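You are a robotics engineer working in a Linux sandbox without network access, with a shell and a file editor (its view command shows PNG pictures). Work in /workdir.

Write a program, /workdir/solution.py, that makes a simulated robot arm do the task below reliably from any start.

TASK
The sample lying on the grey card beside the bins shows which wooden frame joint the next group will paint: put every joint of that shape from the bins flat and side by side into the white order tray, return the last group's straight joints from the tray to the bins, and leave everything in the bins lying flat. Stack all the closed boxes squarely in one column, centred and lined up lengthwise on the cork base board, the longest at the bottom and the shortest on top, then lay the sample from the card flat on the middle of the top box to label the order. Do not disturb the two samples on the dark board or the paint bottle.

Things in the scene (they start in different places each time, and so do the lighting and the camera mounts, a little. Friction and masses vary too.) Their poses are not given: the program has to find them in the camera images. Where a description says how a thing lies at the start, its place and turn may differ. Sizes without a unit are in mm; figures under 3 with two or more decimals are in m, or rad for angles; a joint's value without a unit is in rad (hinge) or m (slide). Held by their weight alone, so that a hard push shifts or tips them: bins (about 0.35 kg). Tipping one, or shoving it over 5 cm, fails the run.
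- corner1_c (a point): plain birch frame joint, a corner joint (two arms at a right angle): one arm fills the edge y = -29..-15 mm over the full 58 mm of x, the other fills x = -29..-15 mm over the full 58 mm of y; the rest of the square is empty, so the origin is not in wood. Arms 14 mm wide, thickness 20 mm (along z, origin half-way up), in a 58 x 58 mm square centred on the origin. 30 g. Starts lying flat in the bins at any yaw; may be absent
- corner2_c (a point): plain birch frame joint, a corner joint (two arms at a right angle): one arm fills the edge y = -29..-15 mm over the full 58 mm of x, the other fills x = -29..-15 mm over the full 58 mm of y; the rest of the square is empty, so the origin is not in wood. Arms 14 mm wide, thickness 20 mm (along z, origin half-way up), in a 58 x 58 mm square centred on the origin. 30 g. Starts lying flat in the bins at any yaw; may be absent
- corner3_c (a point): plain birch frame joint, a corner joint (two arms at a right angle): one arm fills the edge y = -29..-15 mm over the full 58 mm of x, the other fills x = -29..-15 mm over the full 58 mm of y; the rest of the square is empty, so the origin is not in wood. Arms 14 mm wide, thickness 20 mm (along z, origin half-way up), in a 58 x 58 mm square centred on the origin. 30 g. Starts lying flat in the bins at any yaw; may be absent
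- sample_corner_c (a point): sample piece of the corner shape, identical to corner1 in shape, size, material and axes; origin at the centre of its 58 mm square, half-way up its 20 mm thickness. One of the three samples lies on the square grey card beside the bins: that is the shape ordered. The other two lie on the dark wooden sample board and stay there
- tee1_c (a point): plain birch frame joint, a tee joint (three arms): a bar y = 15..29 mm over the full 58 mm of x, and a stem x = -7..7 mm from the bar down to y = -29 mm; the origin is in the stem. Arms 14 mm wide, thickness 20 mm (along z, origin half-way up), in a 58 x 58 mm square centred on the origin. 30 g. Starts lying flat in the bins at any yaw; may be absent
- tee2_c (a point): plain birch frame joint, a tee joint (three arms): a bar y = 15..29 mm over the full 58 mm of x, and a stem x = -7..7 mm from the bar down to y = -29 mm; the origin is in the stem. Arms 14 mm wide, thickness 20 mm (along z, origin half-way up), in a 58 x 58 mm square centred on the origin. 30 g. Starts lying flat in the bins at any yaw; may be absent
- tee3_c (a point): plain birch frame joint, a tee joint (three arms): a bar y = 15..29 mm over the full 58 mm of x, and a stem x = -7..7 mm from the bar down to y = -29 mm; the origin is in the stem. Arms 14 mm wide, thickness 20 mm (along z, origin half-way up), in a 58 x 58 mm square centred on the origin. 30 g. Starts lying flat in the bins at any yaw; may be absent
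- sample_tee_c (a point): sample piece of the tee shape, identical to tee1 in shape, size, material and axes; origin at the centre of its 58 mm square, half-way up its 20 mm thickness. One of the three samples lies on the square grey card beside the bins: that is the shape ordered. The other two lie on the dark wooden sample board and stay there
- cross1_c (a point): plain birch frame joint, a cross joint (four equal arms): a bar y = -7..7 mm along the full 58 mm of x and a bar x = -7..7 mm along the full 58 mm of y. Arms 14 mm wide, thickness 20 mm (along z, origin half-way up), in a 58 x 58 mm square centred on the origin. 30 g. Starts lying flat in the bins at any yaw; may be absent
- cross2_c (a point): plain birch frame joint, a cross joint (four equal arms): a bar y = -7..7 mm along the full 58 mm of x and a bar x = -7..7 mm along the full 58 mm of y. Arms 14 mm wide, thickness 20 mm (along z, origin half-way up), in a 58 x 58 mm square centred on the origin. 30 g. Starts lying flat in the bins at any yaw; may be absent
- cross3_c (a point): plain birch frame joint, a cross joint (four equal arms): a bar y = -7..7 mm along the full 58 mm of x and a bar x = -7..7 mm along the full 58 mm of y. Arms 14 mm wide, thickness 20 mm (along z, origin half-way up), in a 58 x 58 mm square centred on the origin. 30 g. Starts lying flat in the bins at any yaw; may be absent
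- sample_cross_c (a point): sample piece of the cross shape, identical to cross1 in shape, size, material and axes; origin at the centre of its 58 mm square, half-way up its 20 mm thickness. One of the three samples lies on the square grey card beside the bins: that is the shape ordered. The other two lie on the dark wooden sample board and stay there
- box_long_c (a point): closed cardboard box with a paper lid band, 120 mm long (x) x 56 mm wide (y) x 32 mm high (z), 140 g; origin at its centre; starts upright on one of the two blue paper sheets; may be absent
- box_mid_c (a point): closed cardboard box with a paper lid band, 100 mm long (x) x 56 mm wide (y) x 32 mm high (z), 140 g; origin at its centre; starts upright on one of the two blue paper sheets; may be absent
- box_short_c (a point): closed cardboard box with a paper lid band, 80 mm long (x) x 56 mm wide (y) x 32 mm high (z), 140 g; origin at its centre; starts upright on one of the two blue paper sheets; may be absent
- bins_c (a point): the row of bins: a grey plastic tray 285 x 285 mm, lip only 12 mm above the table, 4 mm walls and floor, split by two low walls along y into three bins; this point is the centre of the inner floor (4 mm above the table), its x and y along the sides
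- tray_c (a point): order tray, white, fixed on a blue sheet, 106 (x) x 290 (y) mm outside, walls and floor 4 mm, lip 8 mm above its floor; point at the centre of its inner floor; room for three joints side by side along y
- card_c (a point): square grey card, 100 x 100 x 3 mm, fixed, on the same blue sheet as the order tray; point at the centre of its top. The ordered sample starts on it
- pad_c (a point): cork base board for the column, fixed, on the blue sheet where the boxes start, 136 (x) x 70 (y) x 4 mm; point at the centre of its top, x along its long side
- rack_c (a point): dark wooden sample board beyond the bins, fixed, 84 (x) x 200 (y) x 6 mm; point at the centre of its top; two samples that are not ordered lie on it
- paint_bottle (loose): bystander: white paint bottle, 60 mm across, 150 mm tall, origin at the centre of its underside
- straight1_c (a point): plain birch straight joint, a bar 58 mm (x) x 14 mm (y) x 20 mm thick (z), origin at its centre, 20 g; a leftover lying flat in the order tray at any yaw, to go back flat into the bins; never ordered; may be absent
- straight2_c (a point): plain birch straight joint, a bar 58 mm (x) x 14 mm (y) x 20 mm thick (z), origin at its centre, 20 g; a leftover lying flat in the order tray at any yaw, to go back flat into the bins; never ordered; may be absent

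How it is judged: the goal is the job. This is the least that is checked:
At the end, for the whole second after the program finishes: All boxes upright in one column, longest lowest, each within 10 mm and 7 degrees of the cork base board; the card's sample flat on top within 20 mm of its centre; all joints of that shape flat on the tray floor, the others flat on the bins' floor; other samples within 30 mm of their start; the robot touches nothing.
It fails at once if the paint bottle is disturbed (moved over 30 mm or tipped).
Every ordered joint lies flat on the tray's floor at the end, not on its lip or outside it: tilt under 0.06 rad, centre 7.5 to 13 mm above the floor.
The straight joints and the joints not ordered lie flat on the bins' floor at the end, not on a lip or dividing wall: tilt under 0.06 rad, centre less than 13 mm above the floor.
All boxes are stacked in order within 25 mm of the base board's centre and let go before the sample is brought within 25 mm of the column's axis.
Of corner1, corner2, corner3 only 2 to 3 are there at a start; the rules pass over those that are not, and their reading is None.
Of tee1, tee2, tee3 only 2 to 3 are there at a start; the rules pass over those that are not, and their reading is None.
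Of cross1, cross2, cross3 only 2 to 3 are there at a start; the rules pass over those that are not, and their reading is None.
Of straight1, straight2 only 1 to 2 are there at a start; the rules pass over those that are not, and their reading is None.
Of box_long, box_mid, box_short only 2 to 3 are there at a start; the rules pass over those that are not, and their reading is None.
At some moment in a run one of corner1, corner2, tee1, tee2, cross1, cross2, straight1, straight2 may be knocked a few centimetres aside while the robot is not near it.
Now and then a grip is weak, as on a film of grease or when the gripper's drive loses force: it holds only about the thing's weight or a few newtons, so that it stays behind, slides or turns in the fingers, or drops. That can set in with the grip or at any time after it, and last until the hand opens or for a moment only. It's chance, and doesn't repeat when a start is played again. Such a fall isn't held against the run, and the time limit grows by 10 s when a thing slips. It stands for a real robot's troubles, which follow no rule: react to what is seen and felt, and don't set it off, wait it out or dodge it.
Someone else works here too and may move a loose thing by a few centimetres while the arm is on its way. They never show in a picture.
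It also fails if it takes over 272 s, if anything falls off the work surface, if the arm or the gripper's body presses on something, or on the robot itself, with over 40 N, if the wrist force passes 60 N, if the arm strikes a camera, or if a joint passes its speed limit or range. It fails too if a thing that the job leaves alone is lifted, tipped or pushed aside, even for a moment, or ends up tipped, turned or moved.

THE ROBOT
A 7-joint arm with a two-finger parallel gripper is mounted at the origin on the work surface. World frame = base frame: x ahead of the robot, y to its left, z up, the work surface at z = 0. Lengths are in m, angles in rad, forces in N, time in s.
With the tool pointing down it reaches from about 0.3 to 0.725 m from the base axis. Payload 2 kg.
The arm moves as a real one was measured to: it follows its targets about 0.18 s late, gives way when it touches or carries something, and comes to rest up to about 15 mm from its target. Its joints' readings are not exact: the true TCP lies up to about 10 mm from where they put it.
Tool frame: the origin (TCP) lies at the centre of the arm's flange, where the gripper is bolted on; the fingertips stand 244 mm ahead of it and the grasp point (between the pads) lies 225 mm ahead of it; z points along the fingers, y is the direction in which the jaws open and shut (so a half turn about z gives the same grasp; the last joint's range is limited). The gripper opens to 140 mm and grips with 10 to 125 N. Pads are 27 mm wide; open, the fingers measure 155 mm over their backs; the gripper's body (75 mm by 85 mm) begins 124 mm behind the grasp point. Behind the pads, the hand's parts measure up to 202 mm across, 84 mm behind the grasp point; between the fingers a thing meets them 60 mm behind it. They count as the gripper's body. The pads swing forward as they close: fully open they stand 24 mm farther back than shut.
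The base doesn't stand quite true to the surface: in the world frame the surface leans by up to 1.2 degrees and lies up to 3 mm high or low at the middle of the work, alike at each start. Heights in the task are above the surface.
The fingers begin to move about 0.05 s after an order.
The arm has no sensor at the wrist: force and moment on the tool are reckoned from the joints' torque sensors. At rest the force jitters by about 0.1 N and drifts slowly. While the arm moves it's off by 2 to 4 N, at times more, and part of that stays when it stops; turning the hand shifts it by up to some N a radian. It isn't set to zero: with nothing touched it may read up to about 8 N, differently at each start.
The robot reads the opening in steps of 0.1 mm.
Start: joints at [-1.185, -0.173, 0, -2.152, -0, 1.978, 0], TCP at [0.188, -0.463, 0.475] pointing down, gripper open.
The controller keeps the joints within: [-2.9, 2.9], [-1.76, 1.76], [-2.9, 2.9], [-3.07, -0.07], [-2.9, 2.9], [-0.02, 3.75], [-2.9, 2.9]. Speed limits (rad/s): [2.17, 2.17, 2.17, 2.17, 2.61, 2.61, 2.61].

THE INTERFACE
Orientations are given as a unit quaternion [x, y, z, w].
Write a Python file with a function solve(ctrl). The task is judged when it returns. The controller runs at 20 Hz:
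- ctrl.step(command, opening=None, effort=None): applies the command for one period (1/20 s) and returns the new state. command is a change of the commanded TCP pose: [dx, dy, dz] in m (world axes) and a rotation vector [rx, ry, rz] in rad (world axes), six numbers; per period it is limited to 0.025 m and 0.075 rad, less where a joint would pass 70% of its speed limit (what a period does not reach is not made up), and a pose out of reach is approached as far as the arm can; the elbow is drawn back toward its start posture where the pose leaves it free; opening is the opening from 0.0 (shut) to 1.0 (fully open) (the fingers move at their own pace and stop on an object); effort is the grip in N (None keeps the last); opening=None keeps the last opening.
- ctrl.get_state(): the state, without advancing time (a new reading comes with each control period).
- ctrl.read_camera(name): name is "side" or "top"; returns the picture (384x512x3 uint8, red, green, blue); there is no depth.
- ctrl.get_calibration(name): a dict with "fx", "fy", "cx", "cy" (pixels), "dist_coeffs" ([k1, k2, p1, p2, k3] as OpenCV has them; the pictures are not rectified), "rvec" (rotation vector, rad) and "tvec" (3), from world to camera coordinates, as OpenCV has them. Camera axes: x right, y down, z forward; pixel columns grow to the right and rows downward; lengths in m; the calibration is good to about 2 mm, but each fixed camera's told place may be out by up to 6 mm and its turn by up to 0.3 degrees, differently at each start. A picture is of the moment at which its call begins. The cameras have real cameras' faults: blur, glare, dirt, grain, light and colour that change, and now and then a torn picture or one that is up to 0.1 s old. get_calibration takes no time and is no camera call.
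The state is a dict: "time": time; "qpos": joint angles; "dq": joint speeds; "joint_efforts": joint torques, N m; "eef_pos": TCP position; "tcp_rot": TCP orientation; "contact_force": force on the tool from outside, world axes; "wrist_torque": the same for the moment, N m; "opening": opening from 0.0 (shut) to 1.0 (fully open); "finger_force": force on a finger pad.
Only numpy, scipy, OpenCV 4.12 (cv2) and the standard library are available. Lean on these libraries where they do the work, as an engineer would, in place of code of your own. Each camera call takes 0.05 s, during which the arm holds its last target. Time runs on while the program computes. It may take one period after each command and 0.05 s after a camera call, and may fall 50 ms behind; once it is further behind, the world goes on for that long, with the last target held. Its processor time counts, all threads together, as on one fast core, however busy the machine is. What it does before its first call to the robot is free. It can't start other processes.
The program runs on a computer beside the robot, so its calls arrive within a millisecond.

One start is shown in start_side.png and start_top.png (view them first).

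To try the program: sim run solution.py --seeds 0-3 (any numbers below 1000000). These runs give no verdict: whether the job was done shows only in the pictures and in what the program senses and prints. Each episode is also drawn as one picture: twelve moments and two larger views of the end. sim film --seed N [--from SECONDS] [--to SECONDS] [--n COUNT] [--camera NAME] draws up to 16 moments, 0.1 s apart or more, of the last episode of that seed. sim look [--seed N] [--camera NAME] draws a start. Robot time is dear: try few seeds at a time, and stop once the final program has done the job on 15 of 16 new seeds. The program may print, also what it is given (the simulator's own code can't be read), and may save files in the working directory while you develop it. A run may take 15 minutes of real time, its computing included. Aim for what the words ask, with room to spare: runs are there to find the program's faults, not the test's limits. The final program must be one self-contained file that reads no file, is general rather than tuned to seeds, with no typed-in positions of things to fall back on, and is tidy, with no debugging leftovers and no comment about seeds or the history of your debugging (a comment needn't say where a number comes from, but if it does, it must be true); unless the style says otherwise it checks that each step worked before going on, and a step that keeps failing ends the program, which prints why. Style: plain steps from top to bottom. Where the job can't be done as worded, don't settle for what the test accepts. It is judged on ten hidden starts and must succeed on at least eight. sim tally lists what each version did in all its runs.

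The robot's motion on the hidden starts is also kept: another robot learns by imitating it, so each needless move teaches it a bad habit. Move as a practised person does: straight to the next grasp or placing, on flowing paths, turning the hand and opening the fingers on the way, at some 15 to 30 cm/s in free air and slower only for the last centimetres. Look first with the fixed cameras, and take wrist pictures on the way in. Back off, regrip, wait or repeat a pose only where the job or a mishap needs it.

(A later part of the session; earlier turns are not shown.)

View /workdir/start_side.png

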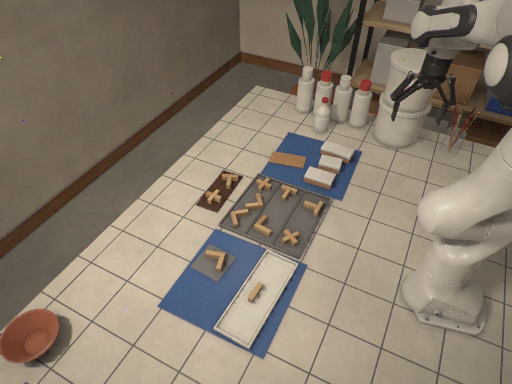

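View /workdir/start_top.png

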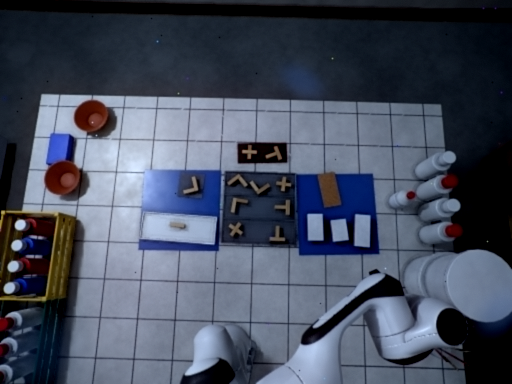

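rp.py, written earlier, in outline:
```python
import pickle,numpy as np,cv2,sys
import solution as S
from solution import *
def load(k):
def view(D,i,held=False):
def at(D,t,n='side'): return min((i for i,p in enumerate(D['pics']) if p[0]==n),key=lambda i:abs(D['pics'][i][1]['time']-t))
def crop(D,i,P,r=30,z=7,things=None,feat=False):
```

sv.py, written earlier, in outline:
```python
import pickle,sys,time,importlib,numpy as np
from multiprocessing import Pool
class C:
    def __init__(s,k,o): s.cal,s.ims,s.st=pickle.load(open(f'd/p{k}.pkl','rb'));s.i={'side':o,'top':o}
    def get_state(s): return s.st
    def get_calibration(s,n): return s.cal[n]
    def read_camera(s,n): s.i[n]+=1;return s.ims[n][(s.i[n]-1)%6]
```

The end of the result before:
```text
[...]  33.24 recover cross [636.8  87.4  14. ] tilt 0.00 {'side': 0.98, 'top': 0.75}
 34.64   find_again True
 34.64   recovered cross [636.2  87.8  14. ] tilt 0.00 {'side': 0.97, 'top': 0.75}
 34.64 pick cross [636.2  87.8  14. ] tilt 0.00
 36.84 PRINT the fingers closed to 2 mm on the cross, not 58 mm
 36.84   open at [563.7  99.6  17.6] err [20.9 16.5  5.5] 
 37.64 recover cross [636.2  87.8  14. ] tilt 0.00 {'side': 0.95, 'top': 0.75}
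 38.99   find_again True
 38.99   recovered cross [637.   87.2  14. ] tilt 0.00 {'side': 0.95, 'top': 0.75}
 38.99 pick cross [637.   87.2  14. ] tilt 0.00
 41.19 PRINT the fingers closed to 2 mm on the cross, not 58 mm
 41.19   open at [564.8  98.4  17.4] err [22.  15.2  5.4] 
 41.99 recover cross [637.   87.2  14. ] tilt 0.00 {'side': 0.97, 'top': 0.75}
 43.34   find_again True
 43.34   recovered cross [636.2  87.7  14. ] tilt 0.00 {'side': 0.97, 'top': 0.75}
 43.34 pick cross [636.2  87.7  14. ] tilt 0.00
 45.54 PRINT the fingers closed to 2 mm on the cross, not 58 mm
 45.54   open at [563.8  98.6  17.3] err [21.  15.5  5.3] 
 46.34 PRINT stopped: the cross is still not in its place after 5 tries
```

```bash
cd /workdir && export OPENBLAS_NUM_THREADS=1 && cat > a9.py <<'EOF'
from rp import *
D=load(sys.argv[1]);t0,t1=map(float,sys.argv[2:4]);step=int(sys.argv[4]) if len(sys.argv)>4 else 1
for l in [l for l in D['log'] if t0<=l[0]['time']<=t1][::step]:
    st=l[0];print('%.2f'%st['time'],'pos',(l[5]*1e3).round(0),'lead',(l[2][:3]*1e3).round(0),l[2][3:],'F',st['contact_force'].round(1),'ff %.1f'%st['finger_force'],'gap %.1f'%(st['opening']*140),'n',l[7],'g',None if l[8] is None else round(l[8],1),st['qpos'] if len(sys.argv)>5 else '')
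EOF
python3 a9.py s5 4.3 8.1; python3 a9.py s11 21.4 26 2 q
```

View /workdir/pics/film_53_5.png

```text
4.33 pos [444. -85.   5.] lead [443. -85.   5.] [-0.36 -0.  ] F [-0.7 -4.2  0.1] ff 0.0 gap 72.0 n 0 g 5.4 
4.38 pos [444. -84.   5.] lead [443. -85.   5.] [-0.36 -0.  ] F [-0.7 -4.5  0.7] ff 0.0 gap 72.0 n 0 g 5.4 
4.43 pos [444. -85.   4.] lead [443. -85.   5.] [-0.36 -0.  ] F [ 0.5 -4.6  1.1] ff 0.0 gap 66.8 n 0 g 5.4 
4.48 pos [444. -85.   4.] lead [443. -85.   5.] [-0.36 -0.  ] F [-0.1 -3.4  1.1] ff 0.0 gap 61.3 n 0 g 5.4 
4.53 pos [444. -85.   4.] lead [443. -85.   5.] [-0.36 -0.  ] F [ 0.4 -5.5  2. ] ff 27.4 gap 56.6 n 0 g 5.4 
4.58 pos [444. -85.   4.] lead [443. -85.   5.] [-0.36 -0.  ] F [ 0.4 -5.5  0.4] ff 31.1 gap 56.4 n 0 g 5.4 
4.63 pos [444. -85.   4.] lead [443. -85.  14.] [-0.36  0.  ] F [ 0.  -6.   2.8] ff 31.4 gap 56.4 n 4 g None 
4.68 pos [444. -85.   4.] lead [443. -85.  22.] [-0.36  0.  ] F [-0.4 -5.9  4. ] ff 31.5 gap 56.4 n 4 g None 
4.73 pos [444. -85.   4.] lead [443. -85.  31.] [-0.36  0.  ] F [ 0.3 -5.8  1.6] ff 31.3 gap 56.4 n 4 g None 
4.78 pos [444. -85.   4.] lead [443. -85.  39.] [-0.36  0.  ] F [ 1.2 -5.9 -0.3] ff 31.2 gap 56.4 n 4 g None 
4.83 pos [444. -85.   4.] lead [443. -85.  48.] [-0.36  0.  ] F [ 0.1 -5.2 -1.1] ff 31.2 gap 56.4 n 4 g None 
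4.88 pos [444. -85.   5.] lead [443. -80.  52.] [-0.36  0.  ] F [-1.5 -4.4 -2. ] ff 31.2 gap 56.4 n 3 g None 
4.93 pos [443. -85.   6.] lead [443. -67.  53.] [-0.35  0.  ] F [-1.5 -4.2 -1.3] ff 31.2 gap 56.4 n 3 g None 
4.98 pos [442. -85.   7.] lead [442. -55.  53.] [-0.34  0.  ] F [-0.7 -5.  -1.8] ff 31.2 gap 56.4 n 3 g None 
5.03 pos [442. -85.  10.] lead [442. -42.  53.] [-0.33  0.  ] F [-0.2 -3.3 -2.1] ff 31.2 gap 56.4 n 3 g None 
5.08 pos [441. -85.  14.] lead [442. -30.  54.] [-0.32  0.  ] F [-0.7 -4.8 -1.1] ff 31.2 gap 56.4 n 3 g None 
5.13 pos [441. -85.  19.] lead [441. -17.  54.] [-0.32  0.  ] F [-0.8 -5.7 -1.3] ff 31.2 gap 56.4 n 3 g None 
5.18 pos [441. -83.  25.] lead [441.  -5.  54.] [-0.31  0.  ] F [-0.9 -5.3 -1.5] ff 31.2 gap 56.4 n 3 g None 
5.23 pos [441. -81.  32.] lead [441.   8.  55.] [-0.3  0. ] F [-0.5 -6.5 -1.1] ff 31.2 gap 56.4 n 3 g None 
5.28 pos [441. -76.  38.] lead [440.  20.  55.] [-0.29  0.  ] F [-0.5 -6.5 -1.5] ff 31.2 gap 56.4 n 3 g None 
5.33 pos [442. -70.  44.] lead [440.  33.  55.] [-0.28  0.  ] F [-0.5 -6.6 -0.5] ff 31.2 gap 56.4 n 3 g None 
5.38 pos [443. -62.  50.] lead [440.  45.  56.] [-0.27  0.  ] F [ 0.1 -5.2 -1.2] ff 31.2 gap 56.4 n 3 g None 
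5.43 pos [444. -52.  54.] lead [439.  58.  56.] [-0.27  0.  ] F [ 0.3 -6.9 -0.2] ff 31.2 gap 56.4 n 3 g None 
5.48 pos [444. -41.  57.] lead [439.  70.  56.] [-0.26  0.  ] F [-0.1 -6.9 -0.5] ff 31.2 gap 56.4 n 3 g None 
5.53 pos [445. -28.  58.] lead [439.  83.  56.] [-0.25  0.  ] F [ 1.1 -5.3 -0.7] ff 31.2 gap 56.4 n 3 g None 
5.58 pos [444. -14.  58.] lead [438.  95.  57.] [-0.24  0.  ] F [ 0.2 -5.6 -1.4] ff 31.2 gap 56.4 n 3 g None 
5.63 pos [443.  -1.  57.] lead [438. 108.  57.] [-0.23  0.  ] F [-0.7 -5.7 -0.5] ff 31.2 gap 56.4 n 3 g None 
5.68 pos [441.  13.  57.] lead [438. 120.  57.] [-0.23  0.  ] F [ 0.3 -4.3  0.1] ff 31.2 gap 56.4 n 3 g None 
5.73 pos [440.  26.  56.] lead [437. 133.  58.] [-0.22  0.  ] F [ 0.1 -4.6 -0.1] ff 31.2 gap 56.4 n 3 g None 
5.78 pos [438.  38.  56.] lead [437. 145.  58.] [-0.21  0.  ] F [-1.  -5.  -0.4] ff 31.2 gap 56.4 n 3 g None 
5.83 pos [437.  50.  56.] lead [437. 158.  58.] [-0.2  0. ] F [-1.8 -5.3 -1.2] ff 31.2 gap 56.4 n 3 g None 
5.88 pos [436.  61.  56.] lead [436. 170.  59.] [-0.19  0.  ] F [-0.8 -4.5 -0.8] ff 31.2 gap 56.4 n 3 g None 
5.93 pos [435.  73.  56.] lead [436. 183.  59.] [-0.18  0.  ] F [-0.4 -3.9 -0.5] ff 31.2 gap 56.4 n 3 g None 
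5.98 pos [436.  85.  57.] lead [436. 195.  59.] [-0.18  0.  ] F [-1.6 -4.8 -0.5] ff 31.2 gap 56.4 n 3 g None 
6.03 pos [436.  97.  58.] lead [435. 208.  59.] [-0.17  0.  ] F [ 0.5 -5.8 -1. ] ff 31.2 gap 56.4 n 3 g None 
6.08 pos [437. 110.  59.] lead [435. 220.  60.] [-0.16  0.  ] F [-1.  -4.2 -2. ] ff 31.2 gap 56.4 n 3 g None 
6.18 pos [436. 136.  60.] lead [434. 245.  60.] [-0.14  0.  ] F [-1.6 -4.2 -0.8] ff 31.2 gap 56.4 n 3 g None 
6.23 pos [436. 148.  59.] lead [434. 258.  61.] [-0.14  0.  ] F [ 1.1 -5.9 -1.9] ff 31.2 gap 56.4 n 3 g None 
6.28 pos [435. 158.  59.] lead [434. 270.  61.] [-0.13  0.  ] F [-1.2 -6.9 -0.6] ff 31.2 gap 56.4 n 3 g None 
6.33 pos [435. 169.  59.] lead [433. 283.  61.] [-0.12  0.  ] F [-0.8 -5.2 -1.4] ff 31.2 gap 56.4 n 3 g None 
6.38 pos [434. 181.  59.] lead [433. 295.  62.] [-0.11  0.  ] F [-0.3 -4.4 -1.9] ff 31.2 gap 56.4 n 3 g None 
6.43 pos [434. 194.  60.] lead [433. 308.  62.] [-0.1  0. ] F [-1.7 -4.1 -1.1] ff 31.2 gap 56.4 n 3 g None 
6.48 pos [434. 208.  60.] lead [432. 320.  62.] [-0.1  0. ] F [ 1.5 -5.3 -1.1] ff 31.2 gap 56.4 n 3 g None 
6.53 pos [433. 221.  61.] lead [432. 333.  63.] [-0.09  0.  ] F [-0.8 -4.8 -1. ] ff 31.2 gap 56.4 n 3 g None 
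6.58 pos [432. 235.  61.] lead [432. 345.  63.] [-0.08  0.  ] F [-1.  -6.9 -0.8] ff 31.2 gap 56.4 n 3 g None 
6.63 pos [432. 248.  62.] lead [431. 358.  63.] [-0.07  0.  ] F [-0.2 -5.9 -1.1] ff 31.2 gap 56.4 n 3 g None 
6.68 pos [431. 260.  62.] lead [431. 370.  63.] [-0.06  0.  ] F [-0.8 -5.1 -1.6] ff 31.2 gap 56.4 n 3 g None 
6.73 pos [430. 272.  63.] lead [431. 383.  64.] [-0.05  0.  ] F [-1.5 -6.  -1.6] ff 31.2 gap 56.4 n 3 g None 
6.78 pos [430. 284.  63.] lead [430. 395.  64.] [-0.05  0.  ] F [-0.5 -5.7 -3.2] ff 31.2 gap 56.4 n 3 g None 
6.83 pos [430. 296.  64.] lead [430. 405.  63.] [-0.04  0.  ] F [-0.7 -5.7 -3.4] ff 31.2 gap 56.4 n 2 g None 
6.88 pos [429. 309.  64.] lead [430. 405.  57.] [-0.04  0.  ] F [-1.2 -5.6 -0.2] ff 31.2 gap 56.4 n 2 g None 
6.93 pos [429. 321.  64.] lead [430. 405.  51.] [-0.04  0.  ] F [-0.4 -4.5 -1.8] ff 31.2 gap 56.4 n 2 g None 
6.98 pos [428. 334.  65.] lead [430. 405.  45.] [-0.04  0.  ] F [-1.7 -5.9 -1.8] ff 31.2 gap 56.4 n 2 g None 
7.03 pos [427. 346.  65.] lead [430. 405.  39.] [-0.04  0.  ] F [-0.4 -6.3 -1. ] ff 31.2 gap 56.4 n 2 g None 
7.08 pos [427. 358.  65.] lead [430. 405.  33.] [-0.04  0.  ] F [-0.9 -5.7 -1. ] ff 31.2 gap 56.4 n 2 g None 
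7.13 pos [426. 370.  65.] lead [430. 405.  28.] [-0.04  0.  ] F [-0.5 -4.3 -1.2] ff 31.2 gap 56.4 n 1 g None 
7.18 pos [426. 380.  64.] lead [430. 405.  26.] [-0.04  0.  ] F [-1.6 -4.2 -0.3] ff 31.2 gap 56.4 n 1 g 4.6 
7.23 pos [427. 389.  62.] lead [430. 405.  23.] [-0.04  0.  ] F [-0.9 -3.1 -0.1] ff 31.2 gap 56.4 n 1 g 4.6 
7.28 pos [427. 396.  60.] lead [430. 405.  21.] [-0.04  0.  ] F [-1.3 -3.8 -2.2] ff 31.2 gap 56.4 n 1 g 4.6 
7.33 pos [427. 401.  56.] lead [430. 405.  18.] [-0.04  0.  ] F [-0.7 -3.   0.5] ff 31.2 gap 56.4 n 1 g 4.6 
7.38 pos [428. 404.  51.] lead [430. 405.  16.] [-0.04  0.  ] F [ 0.8 -4.9 -0.4] ff 31.2 gap 56.4 n 1 g 4.6 
7.43 pos [428. 405.  45.] lead [430. 405.  13.] [-0.04  0.  ] F [-1.4 -4.5 -0.4] ff 31.2 gap 56.4 n 1 g 4.6 
7.48 pos [428. 405.  39.] lead [430. 405.  11.] [-0.04  0.  ] F [ 0.4 -3.9 -1.1] ff 31.2 gap 56.4 n 1 g 4.6 
7.53 pos [428. 404.  34.] lead [430. 405.   8.] [-0.04  0.  ] F [-0.4 -3.9 -0.9] ff 31.2 gap 56.4 n 1 g 4.6 
7.58 pos [429. 404.  28.] lead [430. 405.   7.] [-0.04  0.  ] F [ 1.9 -3.6  2. ] ff 31.3 gap 56.4 n 0 g 4.6 
7.63 pos [430. 405.  27.] lead [430. 405.   7.] [-0.04  0.  ] F [-0.4 -5.1  5.7] ff 31.8 gap 56.4 n 0 g 4.6 
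7.68 pos [431. 405.  26.] lead [430. 405.   7.] [-0.04  0.  ] F [-2.9 -6.8 10. ] ff 32.2 gap 56.4 n 0 g 4.6 
7.73 pos [432. 406.  26.] lead [432. 406.  26.] [-0.04  0.01] F [-3.4 -6.7 12.1] ff 32.3 gap 56.4 n 0 g None 
7.78 pos [433. 406.  26.] lead [432. 406.  26.] [-0.04  0.01] F [-2.1 -5.2  5.1] ff 31.8 gap 56.4 n 0 g None 
7.83 pos [434. 406.  26.] lead [432. 406.  26.] [-0.04  0.01] F [-1.9 -5.3  3. ] ff 31.7 gap 56.4 n 0 g None 
7.88 pos [434. 406.  27.] lead [432. 406.  26.] [-0.04  0.01] F [-1.4 -4.6 -1. ] ff 0.0 gap 61.6 n 0 g None 
7.93 pos [433. 407.  26.] lead [432. 406.  26.] [-0.04  0.01] F [-1.9 -4.7 -0.4] ff 0.0 gap 67.1 n 0 g None 
7.98 pos [433. 407.  26.] lead [432. 406.  26.] [-0.04  0.01] F [-1.3 -4.6 -0.7] ff 0.0 gap 69.9 n 0 g None 
8.03 pos [433. 407.  26.] lead [432. 406.  26.] [-0.04  0.01] F [-0.9 -4.6 -0.4] ff 0.0 gap 70.0 n 0 g None 
8.08 pos [433. 406.  26.] lead [432. 406.  35.] [-0.04  0.01] F [-0.6 -4.1  0.3] ff 0.0 gap 70.0 n 1 g None 
21.44 pos [447. 222.  18.] lead [444. 223.  17.] [ 1.67 -0.79] F [-1.2  5.3 -2.5] ff 0.0 gap 61.8 n 0 g 3.4 [ 0.83  0.6   0.   -1.81 -0.6   1.78 -0.53]
21.54 pos [447. 222.  17.] lead [444. 223.  17.] [ 1.67 -0.79] F [-1.5  6.1 -2.5] ff 30.0 gap 55.8 n 0 g 3.4 [ 0.84  0.6  -0.01 -1.81 -0.6   1.78 -0.53]
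21.64 pos [447. 222.  18.] lead [444. 223.  26.] [ 1.67 -0.79] F [-2.9  6.3 -3.4] ff 30.0 gap 55.8 n 4 g None [ 0.85  0.6  -0.02 -1.81 -0.59  1.79 -0.53]
21.74 pos [447. 222.  18.] lead [444. 223.  43.] [ 1.67 -0.79] F [-2.   6.5 -3.6] ff 29.9 gap 55.7 n 4 g None [ 0.85  0.6  -0.02 -1.81 -0.59  1.79 -0.53]
21.84 pos [446. 222.  18.] lead [444. 223.  60.] [ 1.67 -0.79] F [-2.7  6.  -4. ] ff 29.9 gap 55.7 n 4 g None [ 0.86  0.6  -0.03 -1.81 -0.58  1.79 -0.53]
21.94 pos [445. 222.  19.] lead [449. 215.  61.] [ 1.58 -0.69] F [-1.9  6.7 -5.1] ff 30.0 gap 55.7 n 3 g None [ 0.86  0.6  -0.04 -1.81 -0.57  1.78 -0.55]
22.04 pos [443. 223.  23.] lead [456. 206.  61.] [ 1.48 -0.6 ] F [-2.3  6.7 -5.2] ff 30.0 gap 55.7 n 3 g None [ 0.87  0.59 -0.04 -1.8  -0.56  1.77 -0.56]
22.14 pos [443. 225.  32.] lead [462. 198.  62.] [ 1.38 -0.5 ] F [-1.3  7.1 -4.3] ff 30.0 gap 55.7 n 3 g None [ 0.87  0.57 -0.05 -1.79 -0.53  1.75 -0.57]
22.24 pos [446. 227.  41.] lead [468. 189.  63.] [ 1.28 -0.4 ] F [-2.3  8.4 -5.3] ff 30.0 gap 55.7 n 3 g None [ 0.87  0.55 -0.07 -1.78 -0.5   1.75 -0.57]
22.34 pos [449. 224.  51.] lead [474. 181.  64.] [ 1.18 -0.31] F [-2.5  7.4 -3.4] ff 30.0 gap 55.7 n 3 g None [ 0.85  0.52 -0.09 -1.78 -0.45  1.76 -0.57]
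22.44 pos [455. 219.  59.] lead [480. 172.  64.] [ 1.08 -0.21] F [-1.   7.6 -4. ] ff 30.0 gap 55.7 n 3 g None [ 0.81  0.49 -0.11 -1.78 -0.39  1.78 -0.58]
22.54 pos [467. 209.  64.] lead [486. 164.  65.] [ 0.98 -0.12] F [-0.8  5.9 -3.3] ff 30.0 gap 55.7 n 3 g None [ 0.75  0.45 -0.13 -1.81 -0.34  1.83 -0.59]
22.64 pos [480. 194.  67.] lead [492. 155.  66.] [ 0.88 -0.02] F [ 1.   5.9 -1.7] ff 30.0 gap 55.7 n 3 g None [ 0.69  0.4  -0.15 -1.86 -0.28  1.9  -0.6 ]
22.74 pos [489. 176.  67.] lead [498. 146.  67.] [0.78 0.08] F [ 1.   4.  -1.2] ff 30.0 gap 55.7 n 3 g None [ 0.64  0.35 -0.17 -1.92 -0.22  1.97 -0.6 ]
22.89 pos [493. 156.  66.] lead [507. 134.  68.] [0.63 0.22] F [ 1.1  3.1 -2. ] ff 30.0 gap 55.7 n 3 g None [ 0.58  0.27 -0.19 -2.03 -0.15  2.08 -0.6 ]
22.99 pos [492. 146.  67.] lead [513. 125.  68.] [0.53 0.32] F [-1.1  5.2 -1.1] ff 30.0 gap 55.7 n 3 g None [ 0.55  0.22 -0.2  -2.1  -0.12  2.15 -0.6 ]
23.09 pos [493. 134.  66.] lead [519. 116.  69.] [0.43 0.41] F [ 1.4  3.8 -1. ] ff 30.0 gap 55.7 n 3 g None [ 0.52  0.16 -0.22 -2.19 -0.08  2.24 -0.6 ]
23.19 pos [494. 121.  64.] lead [525. 108.  70.] [0.33 0.51] F [ 0.4  2.3 -0.5] ff 30.0 gap 55.7 n 3 g None [ 0.49  0.1  -0.23 -2.29 -0.04  2.35 -0.59]
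23.29 pos [494. 111.  60.] lead [531.  99.  71.] [0.23 0.6 ] F [-0.5  2.2 -2.6] ff 30.0 gap 55.7 n 3 g None [ 0.47  0.05 -0.24 -2.39 -0.    2.47 -0.57]
23.39 pos [492. 107.  55.] lead [537.  91.  71.] [0.13 0.7 ] F [ 0.1  2.3 -1.3] ff 30.0 gap 55.7 n 3 g None [ 0.45  0.   -0.24 -2.49  0.05  2.61 -0.55]
23.49 pos [491. 108.  50.] lead [543.  83.  71.] [0.04 0.79] F [-2.5  2.2 -1.5] ff 30.0 gap 55.7 n 2 g None [ 0.45 -0.03 -0.24 -2.59  0.11  2.75 -0.52]
23.59 pos [491. 111.  45.] lead [543.  83.  59.] [0.04 0.79] F [-0.6  1.4 -1.9] ff 30.0 gap 55.7 n 2 g None [ 0.47 -0.04 -0.24 -2.67  0.21  2.91 -0.51]
23.69 pos [491. 113.  40.] lead [543.  83.  47.] [0.04 0.79] F [-1.8  1.1 -3.2] ff 30.0 gap 55.7 n 2 g None [ 0.52 -0.04 -0.25 -2.73  0.36  3.03 -0.54]
23.79 pos [489. 117.  38.] lead [543.  83.  35.] [0.04 0.79] F [-2.5  1.2 -1.8] ff 30.0 gap 55.7 n 2 g None [ 0.59 -0.04 -0.27 -2.75  0.53  3.09 -0.63]
23.89 pos [489. 119.  39.] lead [543.  83.  29.] [0.04 0.79] F [-1.9  2.  -2.5] ff 30.0 gap 55.7 n 1 g 4.4 [ 0.64 -0.04 -0.29 -2.75  0.71  3.12 -0.74]
23.99 pos [490. 118.  41.] lead [543.  83.  24.] [0.04 0.79] F [-2.3  3.4 -0.9] ff 30.0 gap 55.7 n 1 g 4.4 [ 0.67 -0.03 -0.29 -2.74  0.89  3.14 -0.88]
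24.09 pos [493. 114.  42.] lead [543.  83.  19.] [0.04 0.79] F [-3.1  2.4 -2.2] ff 30.0 gap 55.7 n 1 g 4.4 [ 0.68 -0.02 -0.29 -2.71  1.07  3.15 -1.04]
24.19 pos [498. 108.  43.] lead [543.  83.  14.] [0.04 0.79] F [-2.6  3.4 -1.9] ff 30.0 gap 55.7 n 1 g 4.4 [ 0.68 -0.   -0.29 -2.68  1.25  3.16 -1.2 ]
24.29 pos [504. 102.  44.] lead [543.  83.  12.] [0.04 0.79] F [-3.4  0.8 -0.3] ff 30.0 gap 55.7 n 0 g 4.4 [ 0.69  0.01 -0.29 -2.64  1.43  3.16 -1.36]
24.39 pos [508.  99.  43.] lead [543.  83.  12.] [0.04 0.79] F [-2.4  2.  -0.7] ff 30.0 gap 55.7 n 0 g 4.4 [ 0.69  0.03 -0.29 -2.61  1.55  3.16 -1.48]
24.49 pos [508.  99.  39.] lead [543.  83.  12.] [0.04 0.79] F [-1.9  1.9 -0.1] ff 30.0 gap 55.7 n 0 g 4.4 [ 0.69  0.05 -0.29 -2.59  1.63  3.16 -1.56]
24.59 pos [506.  99.  33.] lead [543.  83.  12.] [0.04 0.79] F [-1.9  1.8 -1.6] ff 30.0 gap 55.7 n 0 g 4.4 [ 0.69  0.07 -0.29 -2.58  1.7   3.15 -1.63]
24.69 pos [505. 100.  27.] lead [543.  83.  12.] [0.04 0.79] F [-3.3  1.5 -2.2] ff 30.0 gap 55.7 n 0 g 4.4 [ 0.69  0.09 -0.29 -2.56  1.75  3.15 -1.68]
24.79 pos [506. 100.  24.] lead [543.  83.  12.] [0.04 0.79] F [-2.3  1.5 -2.3] ff 30.0 gap 55.7 n 0 g 4.4 [ 0.68  0.1  -0.29 -2.55  1.78  3.15 -1.71]
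24.89 pos [508.  99.  23.] lead [543.  83.  12.] [0.04 0.79] F [-2.   1.7 -3.4] ff 0.0 gap 60.9 n 0 g 4.4 [ 0.68  0.11 -0.29 -2.55  1.79  3.15 -1.73]
24.99 pos [509.  98.  23.] lead [543.  83.  12.] [0.04 0.79] F [-1.8  1.8 -2.4] ff 0.0 gap 69.9 n 0 g 4.4 [ 0.68  0.11 -0.29 -2.54  1.8   3.15 -1.74]
25.09 pos [510.  97.  23.] lead [543.  83.  21.] [0.04 0.79] F [-1.1  1.  -1.9] ff 0.0 gap 70.0 n 1 g None [ 0.68  0.11 -0.29 -2.54  1.81  3.15 -1.75]
25.19 pos [509.  96.  23.] lead [543.  83.  38.] [0.04 0.79] F [-1.5  0.  -2.4] ff 0.0 gap 70.0 n 4 g None [ 0.68  0.11 -0.29 -2.54  1.81  3.15 -1.75]
25.29 pos [510.  96.  23.] lead [545.  83.  52.] [0.04 0.77] F [-2.7  0.  -2.6] ff 0.0 gap 70.0 n 3 g None [ 0.67  0.11 -0.29 -2.54  1.8   3.15 -1.75]
25.39 pos [510.  96.  24.] lead [556.  84.  54.] [0.08 0.67] F [-3.7  1.8 -1.2] ff 0.0 gap 70.0 n 3 g None [ 0.67  0.1  -0.29 -2.55  1.75  3.15 -1.7 ]
25.49 pos [512.  96.  28.] lead [568.  85.  55.] [0.13 0.57] F [-2.5  2.  -1.8] ff 0.0 gap 70.0 n 3 g None [ 0.67  0.08 -0.28 -2.57  1.62  3.15 -1.58]
25.59 pos [516.  94.  35.] lead [580.  85.  57.] [0.17 0.47] F [-3.1  2.4 -0.5] ff 0.0 gap 70.0 n 3 g None [ 0.66  0.06 -0.28 -2.6   1.45  3.15 -1.44]
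25.69 pos [521.  94.  43.] lead [592.  86.  58.] [0.21 0.37] F [-2.7  2.1  0. ] ff 0.0 gap 72.0 n 3 g None [ 0.64  0.03 -0.28 -2.62  1.27  3.14 -1.28]
25.79 pos [527.  95.  51.] lead [604.  87.  60.] [0.25 0.27] F [-2.8  0.9 -1.5] ff 0.0 gap 72.0 n 3 g None [ 0.61  0.01 -0.29 -2.64  1.08  3.12 -1.13]
25.94 pos [531. 101.  58.] lead [621.  88.  62.] [0.32 0.12] F [ 0.3  1.9 -0.8] ff 0.0 gap 72.0 n 3 g None [ 0.56 -0.01 -0.29 -2.64  0.81  3.04 -0.93]
```

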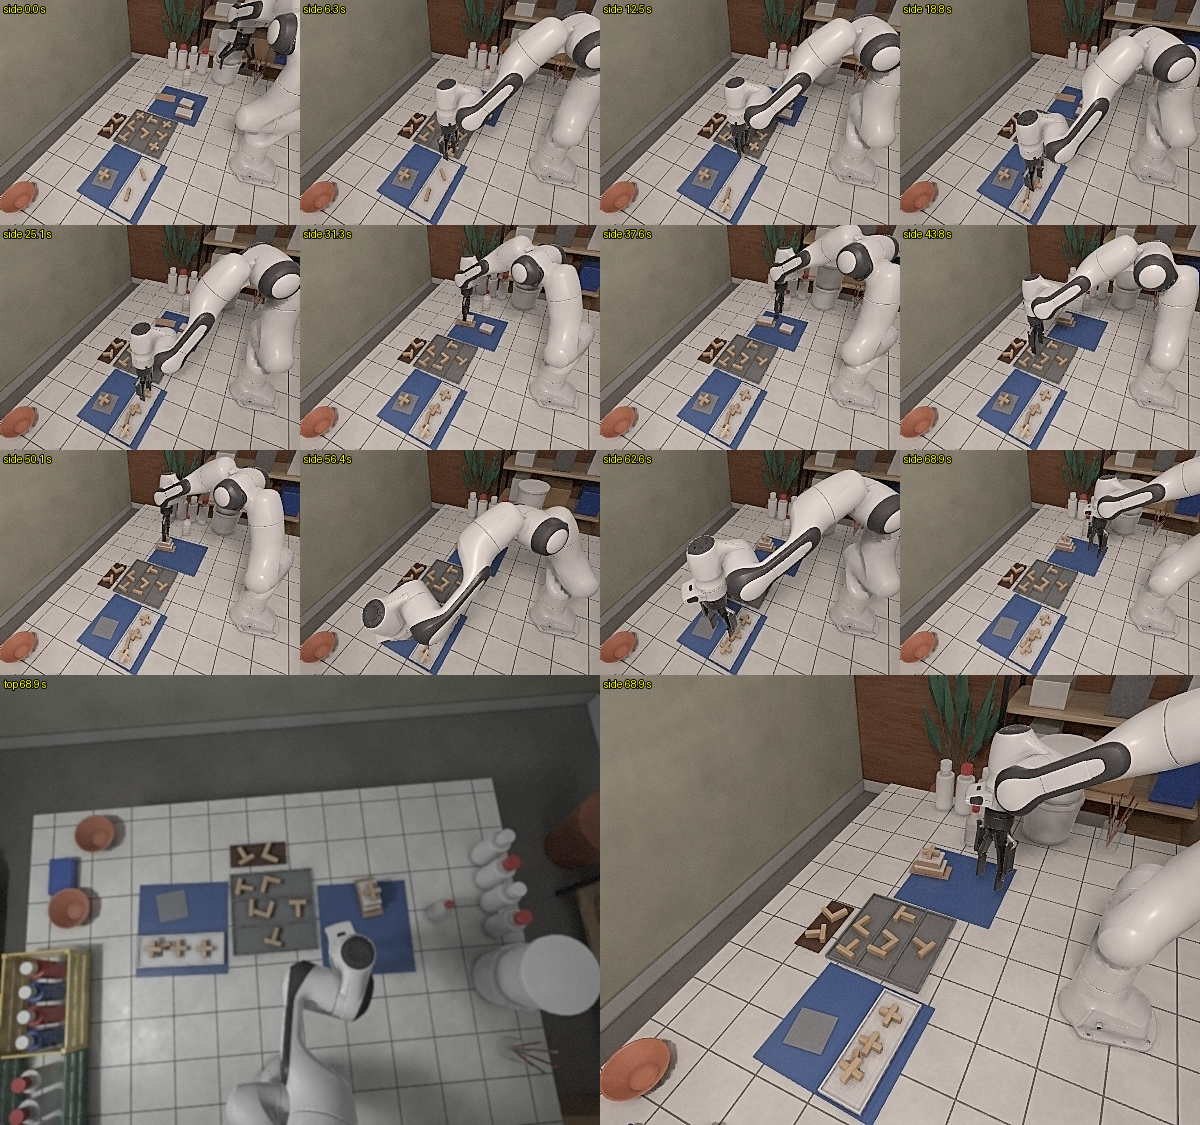

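```bash
cd /workdir && export OPENBLAS_NUM_THREADS=1 && python3 a9.py s5 29.4 32.1 | awk 'NR<22 || NR>36' | cut -c1-150; cat > b1.py <<'EOF'
from rp import *
import sv
from multiprocessing import Pool
def run(k):
    c=sv.C(k,0);sc=Scene(c,Arm(c));views=sc.still_views();tray=sc.tray
    pr=proposals(views,('straight',),Grid(tray.pos,(0.08,0.17),.003),tray.pos[2],[],lambda p: tray.distance(p)<-0.008)
    st=[t for t in sc.joints if t.kind=='straight']
    g=Grid(tray.pos,(0.07,0.16),.0016);ims=[]
    for v in views:
        im=np.uint8(np.clip(v.camera.rectify(v.rgb,g,.017),0,255)).copy()
        for t in st: cv2.circle(im,tuple(int(x) for x in g.pixel(t.pos)),3,(255,0,0),-1)
        ims.append(im)
    im=np.hstack(ims);cv2.putText(im,str(k),(3,14),0,.5,(255,0,0))
    return im,[round(float(t.score),1) for t in pr[:5]],[[round(x,2) for x in t.usual.values()] for t in st]
if __name__=='__main__':
    with Pool(4) as p: o=p.map(run,range(36))
    for k,a in enumerate(o): print(k,a[1],np.array(a[2]).tolist())
    sheet([a[0] for a in o],n=9)
EOF
python3 b1.py
```

View /workdir/o.png

```text
29.43 pos [ 387. -222.   10.] lead [ 387. -221.   10.] [ 0.05 -0.  ] F [-0.6 -5.3 -1. ] ff 31.0 gap 54.6 n 0 g 5.3 
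29.48 pos [ 388. -222.   11.] lead [ 387. -221.   10.] [ 0.05 -0.  ] F [-1.1 -5.4  1.3] ff 31.2 gap 54.6 n 0 g 5.3 
29.53 pos [ 388. -222.   11.] lead [ 387. -221.   19.] [0.05 0.  ] F [-1.6 -5.3  3.2] ff 31.4 gap 54.6 n 4 g None 
29.58 pos [ 388. -222.   11.] lead [ 387. -221.   27.] [0.05 0.  ] F [-2.  -5.2  4. ] ff 31.5 gap 54.6 n 4 g None 
29.63 pos [ 388. -222.   11.] lead [ 387. -221.   36.] [0.05 0.  ] F [-1.8 -5.6  2. ] ff 31.3 gap 54.6 n 4 g None 
29.68 pos [ 388. -222.   11.] lead [ 387. -221.   44.] [0.05 0.  ] F [-0.7 -5.8 -0.6] ff 31.1 gap 54.6 n 4 g None 
29.73 pos [ 388. -222.   11.] lead [ 387. -221.   53.] [0.05 0.  ] F [-2.9 -7.  -1.4] ff 31.0 gap 54.6 n 4 g None 
29.78 pos [ 387. -221.   11.] lead [ 387. -221.   61.] [0.05 0.  ] F [-1.8 -5.2 -1.8] ff 31.0 gap 54.6 n 4 g None 
29.83 pos [ 386. -221.   11.] lead [ 387. -221.   70.] [0.05 0.  ] F [-1.4 -6.4 -1.9] ff 31.0 gap 54.6 n 4 g None 
29.88 pos [ 385. -220.   12.] lead [ 397. -228.   71.] [0.05 0.  ] F [-0.4 -5.5 -4.3] ff 31.0 gap 54.6 n 3 g None 
29.93 pos [ 384. -219.   14.] lead [ 407. -234.   71.] [0.06 0.  ] F [-0.6 -5.6 -3.2] ff 31.0 gap 54.6 n 3 g None 
30.03 pos [ 385. -219.   24.] lead [ 428. -248.   71.] [0.07 0.  ] F [ 0.3 -4.1 -2.6] ff 31.0 gap 54.6 n 3 g None 
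30.08 pos [ 387. -219.   30.] lead [ 439. -255.   71.] [0.07 0.  ] F [-0.4 -4.3 -3.7] ff 31.0 gap 54.6 n 3 g None 
30.13 pos [ 389. -220.   37.] lead [ 449. -261.   71.] [0.08 0.  ] F [-1.2 -4.2 -2.6] ff 31.0 gap 54.6 n 3 g None 
30.18 pos [ 391. -222.   45.] lead [ 460. -268.   71.] [0.08 0.  ] F [-1.9 -3.1 -2.6] ff 31.0 gap 54.6 n 3 g None 
30.23 pos [ 394. -224.   53.] lead [ 470. -275.   71.] [0.09 0.  ] F [-2.4 -4.1 -1.6] ff 31.0 gap 54.6 n 3 g None 
30.28 pos [ 398. -227.   60.] lead [ 481. -282.   71.] [0.09 0.  ] F [-1.4 -4.6 -1.7] ff 31.0 gap 54.6 n 3 g None 
30.33 pos [ 403. -231.   66.] lead [ 491. -289.   71.] [0.1 0. ] F [-0.4 -3.9 -1.8] ff 31.0 gap 54.6 n 3 g None 
30.38 pos [ 409. -235.   71.] lead [ 502. -295.   71.] [0.1 0. ] F [-0.7 -4.3 -1. ] ff 31.0 gap 54.6 n 3 g None 
30.43 pos [ 416. -240.   75.] lead [ 512. -302.   71.] [0.11 0.  ] F [-1.4 -4.8 -0.7] ff 31.0 gap 54.6 n 3 g None 
30.48 pos [ 424. -246.   78.] lead [ 523. -309.   72.] [0.11 0.  ] F [-1.9 -4.5 -1.4] ff 31.0 gap 54.6 n 3 g None 
31.28 pos [ 558. -332.   50.] lead [ 560. -333.   20.] [0.13 0.  ] F [-0.  -5.4 -2.5] ff 37.9 gap 54.0 n 1 g 3.2 
31.33 pos [ 558. -332.   44.] lead [ 560. -333.   18.] [0.13 0.  ] F [-0.8 -4.7 -2.3] ff 37.9 gap 54.0 n 1 g 3.2 
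31.38 pos [ 557. -332.   38.] lead [ 560. -333.   15.] [0.13 0.  ] F [-0.1 -5.2 -4. ] ff 37.9 gap 54.0 n 1 g 3.2 
31.43 pos [ 557. -332.   33.] lead [ 560. -333.   15.] [0.13 0.  ] F [-1.  -5.  -2.6] ff 37.9 gap 54.0 n 0 g 3.2 
31.48 pos [ 558. -332.   29.] lead [ 560. -333.   15.] [0.13 0.  ] F [ 0.1 -5.1 -3.4] ff 37.9 gap 54.0 n 0 g 3.2 
31.53 pos [ 558. -332.   26.] lead [ 560. -333.   15.] [0.13 0.  ] F [-1.2 -6.3 -1.3] ff 37.9 gap 54.0 n 0 g 3.2 
31.58 pos [ 558. -332.   24.] lead [ 560. -333.   15.] [0.13 0.  ] F [-1.2 -7.3 -1.1] ff 38.0 gap 54.0 n 0 g 3.2 
31.63 pos [ 559. -332.   22.] lead [ 560. -333.   15.] [0.13 0.  ] F [-0.9 -5.4 -0.9] ff 38.0 gap 54.0 n 0 g 3.2 
31.68 pos [ 559. -332.   22.] lead [ 560. -333.   15.] [0.13 0.  ] F [-2.9 -4.3  1.9] ff 38.3 gap 54.0 n 0 g 3.2 
31.73 pos [ 559. -333.   21.] lead [ 560. -333.   15.] [0.13 0.  ] F [-2.3 -4.5  1.5] ff 38.2 gap 54.0 n 0 g 3.2 
31.78 pos [ 559. -333.   21.] lead [ 560. -333.   15.] [0.13 0.  ] F [-2.5 -4.6  2.1] ff 38.3 gap 54.0 n 0 g 3.2 
31.83 pos [ 559. -333.   21.] lead [ 560. -333.   15.] [0.13 0.  ] F [-2.5 -4.4  3.3] ff 38.4 gap 54.0 n 0 g 3.2 
31.88 pos [ 559. -333.   21.] lead [ 560. -333.   15.] [0.13 0.  ] F [-2.7 -4.4  3.7] ff 38.4 gap 54.0 n 0 g 3.2 
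31.93 pos [ 559. -333.   21.] lead [ 559. -333.   21.] [ 0.13 -0.  ] F [-2.8 -4.2  4.4] ff 38.5 gap 54.0 n 0 g None 
31.98 pos [ 559. -333.   21.] lead [ 559. -333.   21.] [ 0.13 -0.  ] F [-2.5 -4.6  3.6] ff 38.5 gap 54.0 n 0 g None 
32.03 pos [ 559. -333.   21.] lead [ 559. -333.   21.] [ 0.13 -0.  ] F [-2.1 -5.3  2.1] ff 38.3 gap 54.0 n 0 g None 
32.08 pos [ 559. -333.   21.] lead [ 559. -333.   21.] [ 0.13 -0.  ] F [-1.6 -6.1 -0.7] ff 0.0 gap 59.2 n 0 g None 
0 [1.7, 1.5, 0.8, 0.7, 0.7] [[0.98, 0.91], [0.97, 0.86]]
1 [1.4, 0.9, 0.9, 0.8, 0.8] [[0.97, 0.87]]
2 [1.5, 0.8, 0.8, 0.8, 0.8] [[0.98, 0.88]]
3 [1.6, 0.9, 0.9, 0.9, 0.9] [[0.96, 0.88]]
4 [1.6, 1.6, 0.9, 0.9, 0.8] [[0.94, 0.9], [0.92, 0.83]]
5 [1.1, 1.0, 0.9, 0.9, 0.9] [[0.98, 0.75]]
6 [1.6, 0.9, 0.9, 0.8, 0.7] [[0.97, 0.91]]
7 [1.6, 1.5, 0.8, 0.8] [[0.97, 0.88], [0.95, 0.9]]
8 [1.5, 0.9, 0.9, 0.8, 0.8] [[0.94, 0.93]]
9 [1.8, 1.7, 0.9, 0.8, 0.8] [[0.95, 0.93], [0.96, 0.91]]
10 [1.6] [[0.93, 0.89]]
11 [1.7, 1.1, 0.9, 0.8, 0.8] [[0.97, 0.84], [0.98, 0.91]]
12 [1.4, 0.8, 0.8, 0.8, 0.7] [[0.98, 0.92]]
13 [1.7, 0.9, 0.9, 0.8, 0.8] [[0.97, 0.89]]
14 [1.3, 1.0, 0.9, 0.9, 0.9] [[0.94, 0.8]]
15 [1.5, 1.4, 1.0, 0.9, 0.9] [[0.94, 0.9], [0.94, 0.88]]
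16 [1.5] [[0.96, 0.9]]
17 [1.6, 0.9, 0.9, 0.9, 0.8] [[0.96, 0.91]]
18 [1.6, 0.8, 0.8, 0.7, 0.7] [[0.96, 0.9]]
19 [1.5] [[0.98, 0.93]]
20 [1.4, 0.8, 0.7, 0.7, 0.7] [[0.97, 0.81]]
21 [1.6] [[0.97, 0.87]]
22 [1.6, 1.6] [[0.97, 0.89], [0.98, 0.89]]
23 [1.6, 1.0, 0.9, 0.8, 0.7] [[0.92, 0.86]]
24 [1.7, 1.6, 0.7] [[0.95, 0.92], [0.98, 0.87]]
25 [1.6, 1.6, 0.8, 0.7, 0.7] [[0.98, 0.91], [0.93, 0.93]]
26 [1.5, 0.9, 0.9, 0.9, 0.8] [[0.97, 0.83]]
27 [1.4, 1.0, 0.9, 0.9, 0.9] [[0.97, 0.95]]
28 [1.6, 1.6] [[0.94, 0.89], [0.93, 0.88]]
29 [1.5, 0.9, 0.8, 0.8, 0.8] [[0.96, 0.83]]
30 [1.4, 0.8, 0.8, 0.8, 0.8] [[0.96, 0.88]]
31 [1.5, 1.5, 0.8, 0.7] [[0.97, 0.88], [0.95, 0.86]]
32 [1.4, 0.9, 0.9, 0.8, 0.8] [[0.97, 0.82]]
33 [1.6, 1.4, 0.7] [[0.96, 0.91], [0.96, 0.89]]
34 [1.6, 1.5, 0.7, 0.7] [[0.97, 0.83], [0.98, 0.86]]
35 [1.5, 1.0, 0.8, 0.8, 0.7] [[0.98, 0.88], [0.99, 0.91]]
```

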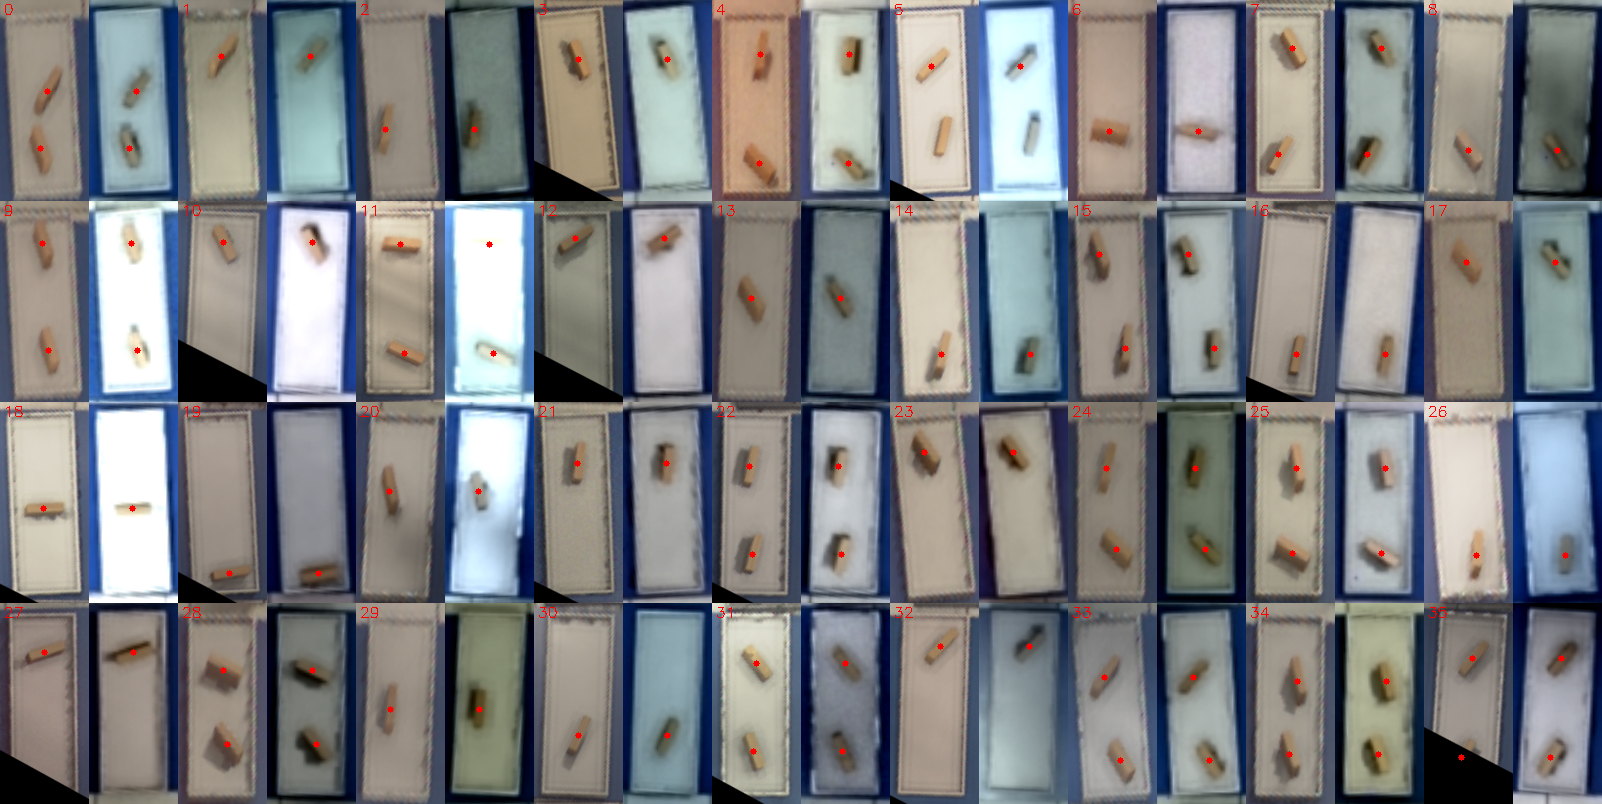

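```bash
cd /workdir && export OPENBLAS_NUM_THREADS=1 && cat > b2.py <<'EOF'
from rp import *
import sv
from multiprocessing import Pool
def run(k):
    c=sv.C(k,0);sc=Scene(c,Arm(c));views=sc.still_views();out=[]
    for v in views:
        def val(P):
            u,w=np.clip(np.round(v.camera.project(np.array(P))),0,[511,383]).astype(int).T;return float(np.median(v.wood[w,u]))
        g=np.array([[x,y,0] for x in np.linspace(-1,1,7) for y in np.linspace(-1,1,7)])
        def top(t): return (np.array([[(b[0]+b[1])/2+a*(b[1]-b[0]-.012)/2,(b[2]+b[3])/2+a*(b[3]-b[2]-.012)/2,.01] for b in t.blocks for a in np.linspace(-1,1,7)])@t.rot.T+t.pos)
        out+=[val(g*[.035,.12,0]@sc.tray.rot.T+sc.tray.pos),min(val(top(t)) for t in sc.joints if t.kind=='straight'),val(g*[.12,.12,0]@sc.bins.rot.T+sc.bins.pos),min(val(top(t)) for t in sc.joints if t.kind!='straight'),val(g*[.1,.1,0]+sc.box_sheet.pos),val(top(sc.sample))]
    return out
if __name__=='__main__':
    with Pool(4) as p: o=np.array(p.map(run,range(36)))
    print('tray straight bins joint sheet sample  x2');print(o)
EOF
python3 b2.py
```

```text
tray straight bins joint sheet sample  x2
[[-0.01  0.16 -0.03  0.17 -0.07  0.18 -0.02  0.12 -0.06  0.01 -0.09  0.16]
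 [ 0.01  0.16 -0.02  0.19 -0.09  0.19 -0.    0.09 -0.03  0.17 -0.12  0.16]
 [ 0.01  0.2   0.01  0.2  -0.2   0.19 -0.    0.14 -0.    0.18 -0.13  0.18]
 [-0.01  0.19 -0.03  0.18 -0.26  0.18  0.01  0.17 -0.03  0.16 -0.21  0.21]
 [ 0.02  0.2  -0.01  0.16 -0.15  0.17  0.03  0.2   0.    0.13 -0.16  0.2 ]
 [-0.02  0.19  0.    0.18 -0.23  0.2   0.09  0.11 -0.04  0.12 -0.22  0.15]
 [-0.01  0.16 -0.02  0.13  0.    0.16  0.01  0.16 -0.02  0.12 -0.07  0.19]
 [-0.01  0.19  0.    0.18 -0.2   0.18 -0.01  0.15 -0.    0.16 -0.23  0.19]
 [-0.01  0.1  -0.03  0.14 -0.15  0.12 -0.    0.11 -0.03  0.13 -0.03  0.16]
 [-0.02  0.16 -0.03  0.16 -0.26  0.16  0.    0.1  -0.04  0.06 -0.21  0.12]
 [-0.02  0.16 -0.03  0.12 -0.27  0.13  0.    0.15 -0.02  0.16 -0.25  0.19]
 [-0.01  0.18 -0.01  0.13 -0.15  0.15  0.    0.   -0.09  0.   -0.22  0.04]
 [-0.    0.17 -0.02  0.14 -0.    0.18  0.01  0.14 -0.01  0.14 -0.04  0.14]
 [-0.01  0.15  0.    0.18  0.01  0.18  0.01  0.14 -0.04  0.12 -0.09  0.17]
 [-0.    0.17 -0.01  0.09 -0.1   0.16 -0.01  0.07 -0.05  0.09 -0.18  0.09]
 [ 0.01  0.15 -0.    0.04 -0.06  0.15  0.01  0.12 -0.02  0.13 -0.18  0.14]
 [-0.01  0.17 -0.02  0.05 -0.    0.17 -0.    0.12  0.    0.15 -0.11  0.16]
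 [ 0.    0.15 -0.01  0.15 -0.18  0.17  0.02  0.14 -0.02  0.17 -0.2   0.17]
 [-0.04  0.16 -0.04  0.1  -0.16  0.06  0.    0.1  -0.03  0.07 -0.21  0.11]
 [-0.03  0.15 -0.03  0.15 -0.05  0.16 -0.03  0.13 -0.01  0.15 -0.19  0.16]
 [-0.03  0.17 -0.02  0.13 -0.11  0.16 -0.    0.1  -0.05  0.07 -0.09  0.13]
 [-0.03  0.16 -0.02  0.13 -0.01  0.15 -0.04  0.12  0.    0.11 -0.08  0.12]
 [-0.01  0.16 -0.02  0.16 -0.02  0.18 -0.02  0.15 -0.03  0.05 -0.11  0.15]
 [-0.    0.15 -0.02  0.13 -0.    0.16 -0.01  0.18  0.01  0.14 -0.05  0.2 ]
 [-0.02  0.14 -0.04  0.17 -0.07  0.18 -0.02  0.17 -0.02  0.18 -0.06  0.21]
 [-0.01  0.14 -0.02  0.11 -0.13  0.16 -0.01  0.14  0.01  0.15 -0.13  0.13]
 [-0.01  0.2   0.02  0.18 -0.07  0.18  0.01  0.1  -0.05  0.08 -0.13  0.12]
 [-0.01  0.14 -0.03  0.12 -0.18  0.13  0.01  0.13  0.    0.14 -0.21  0.17]
 [-0.03  0.09 -0.04  0.07 -0.02  0.11 -0.03  0.12 -0.02  0.14 -0.05  0.13]
 [-0.01  0.13 -0.03  0.14 -0.23  0.13  0.    0.16  0.04  0.17 -0.15  0.18]
 [-0.    0.15 -0.02  0.09 -0.03  0.16  0.01  0.12 -0.04  0.16 -0.08  0.13]
 [ 0.    0.16  0.    0.13 -0.05  0.16 -0.01  0.09  0.    0.15 -0.08  0.12]
 [ 0.01  0.19 -0.01  0.17 -0.2   0.19 -0.01  0.05 -0.07  0.03 -0.1   0.08]
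 [-0.01  0.15 -0.05  0.12 -0.09  0.15 -0.02  0.13 -0.03  0.17 -0.1   0.19]
 [-0.    0.15 -0.02  0.07 -0.02  0.14  0.    0.16  0.02  0.17 -0.01  0.19]
 [-0.    0.16 -0.02  0.13  0.02  0.16  0.    0.13 -0.02  0.1  -0.07  0.15]]
```

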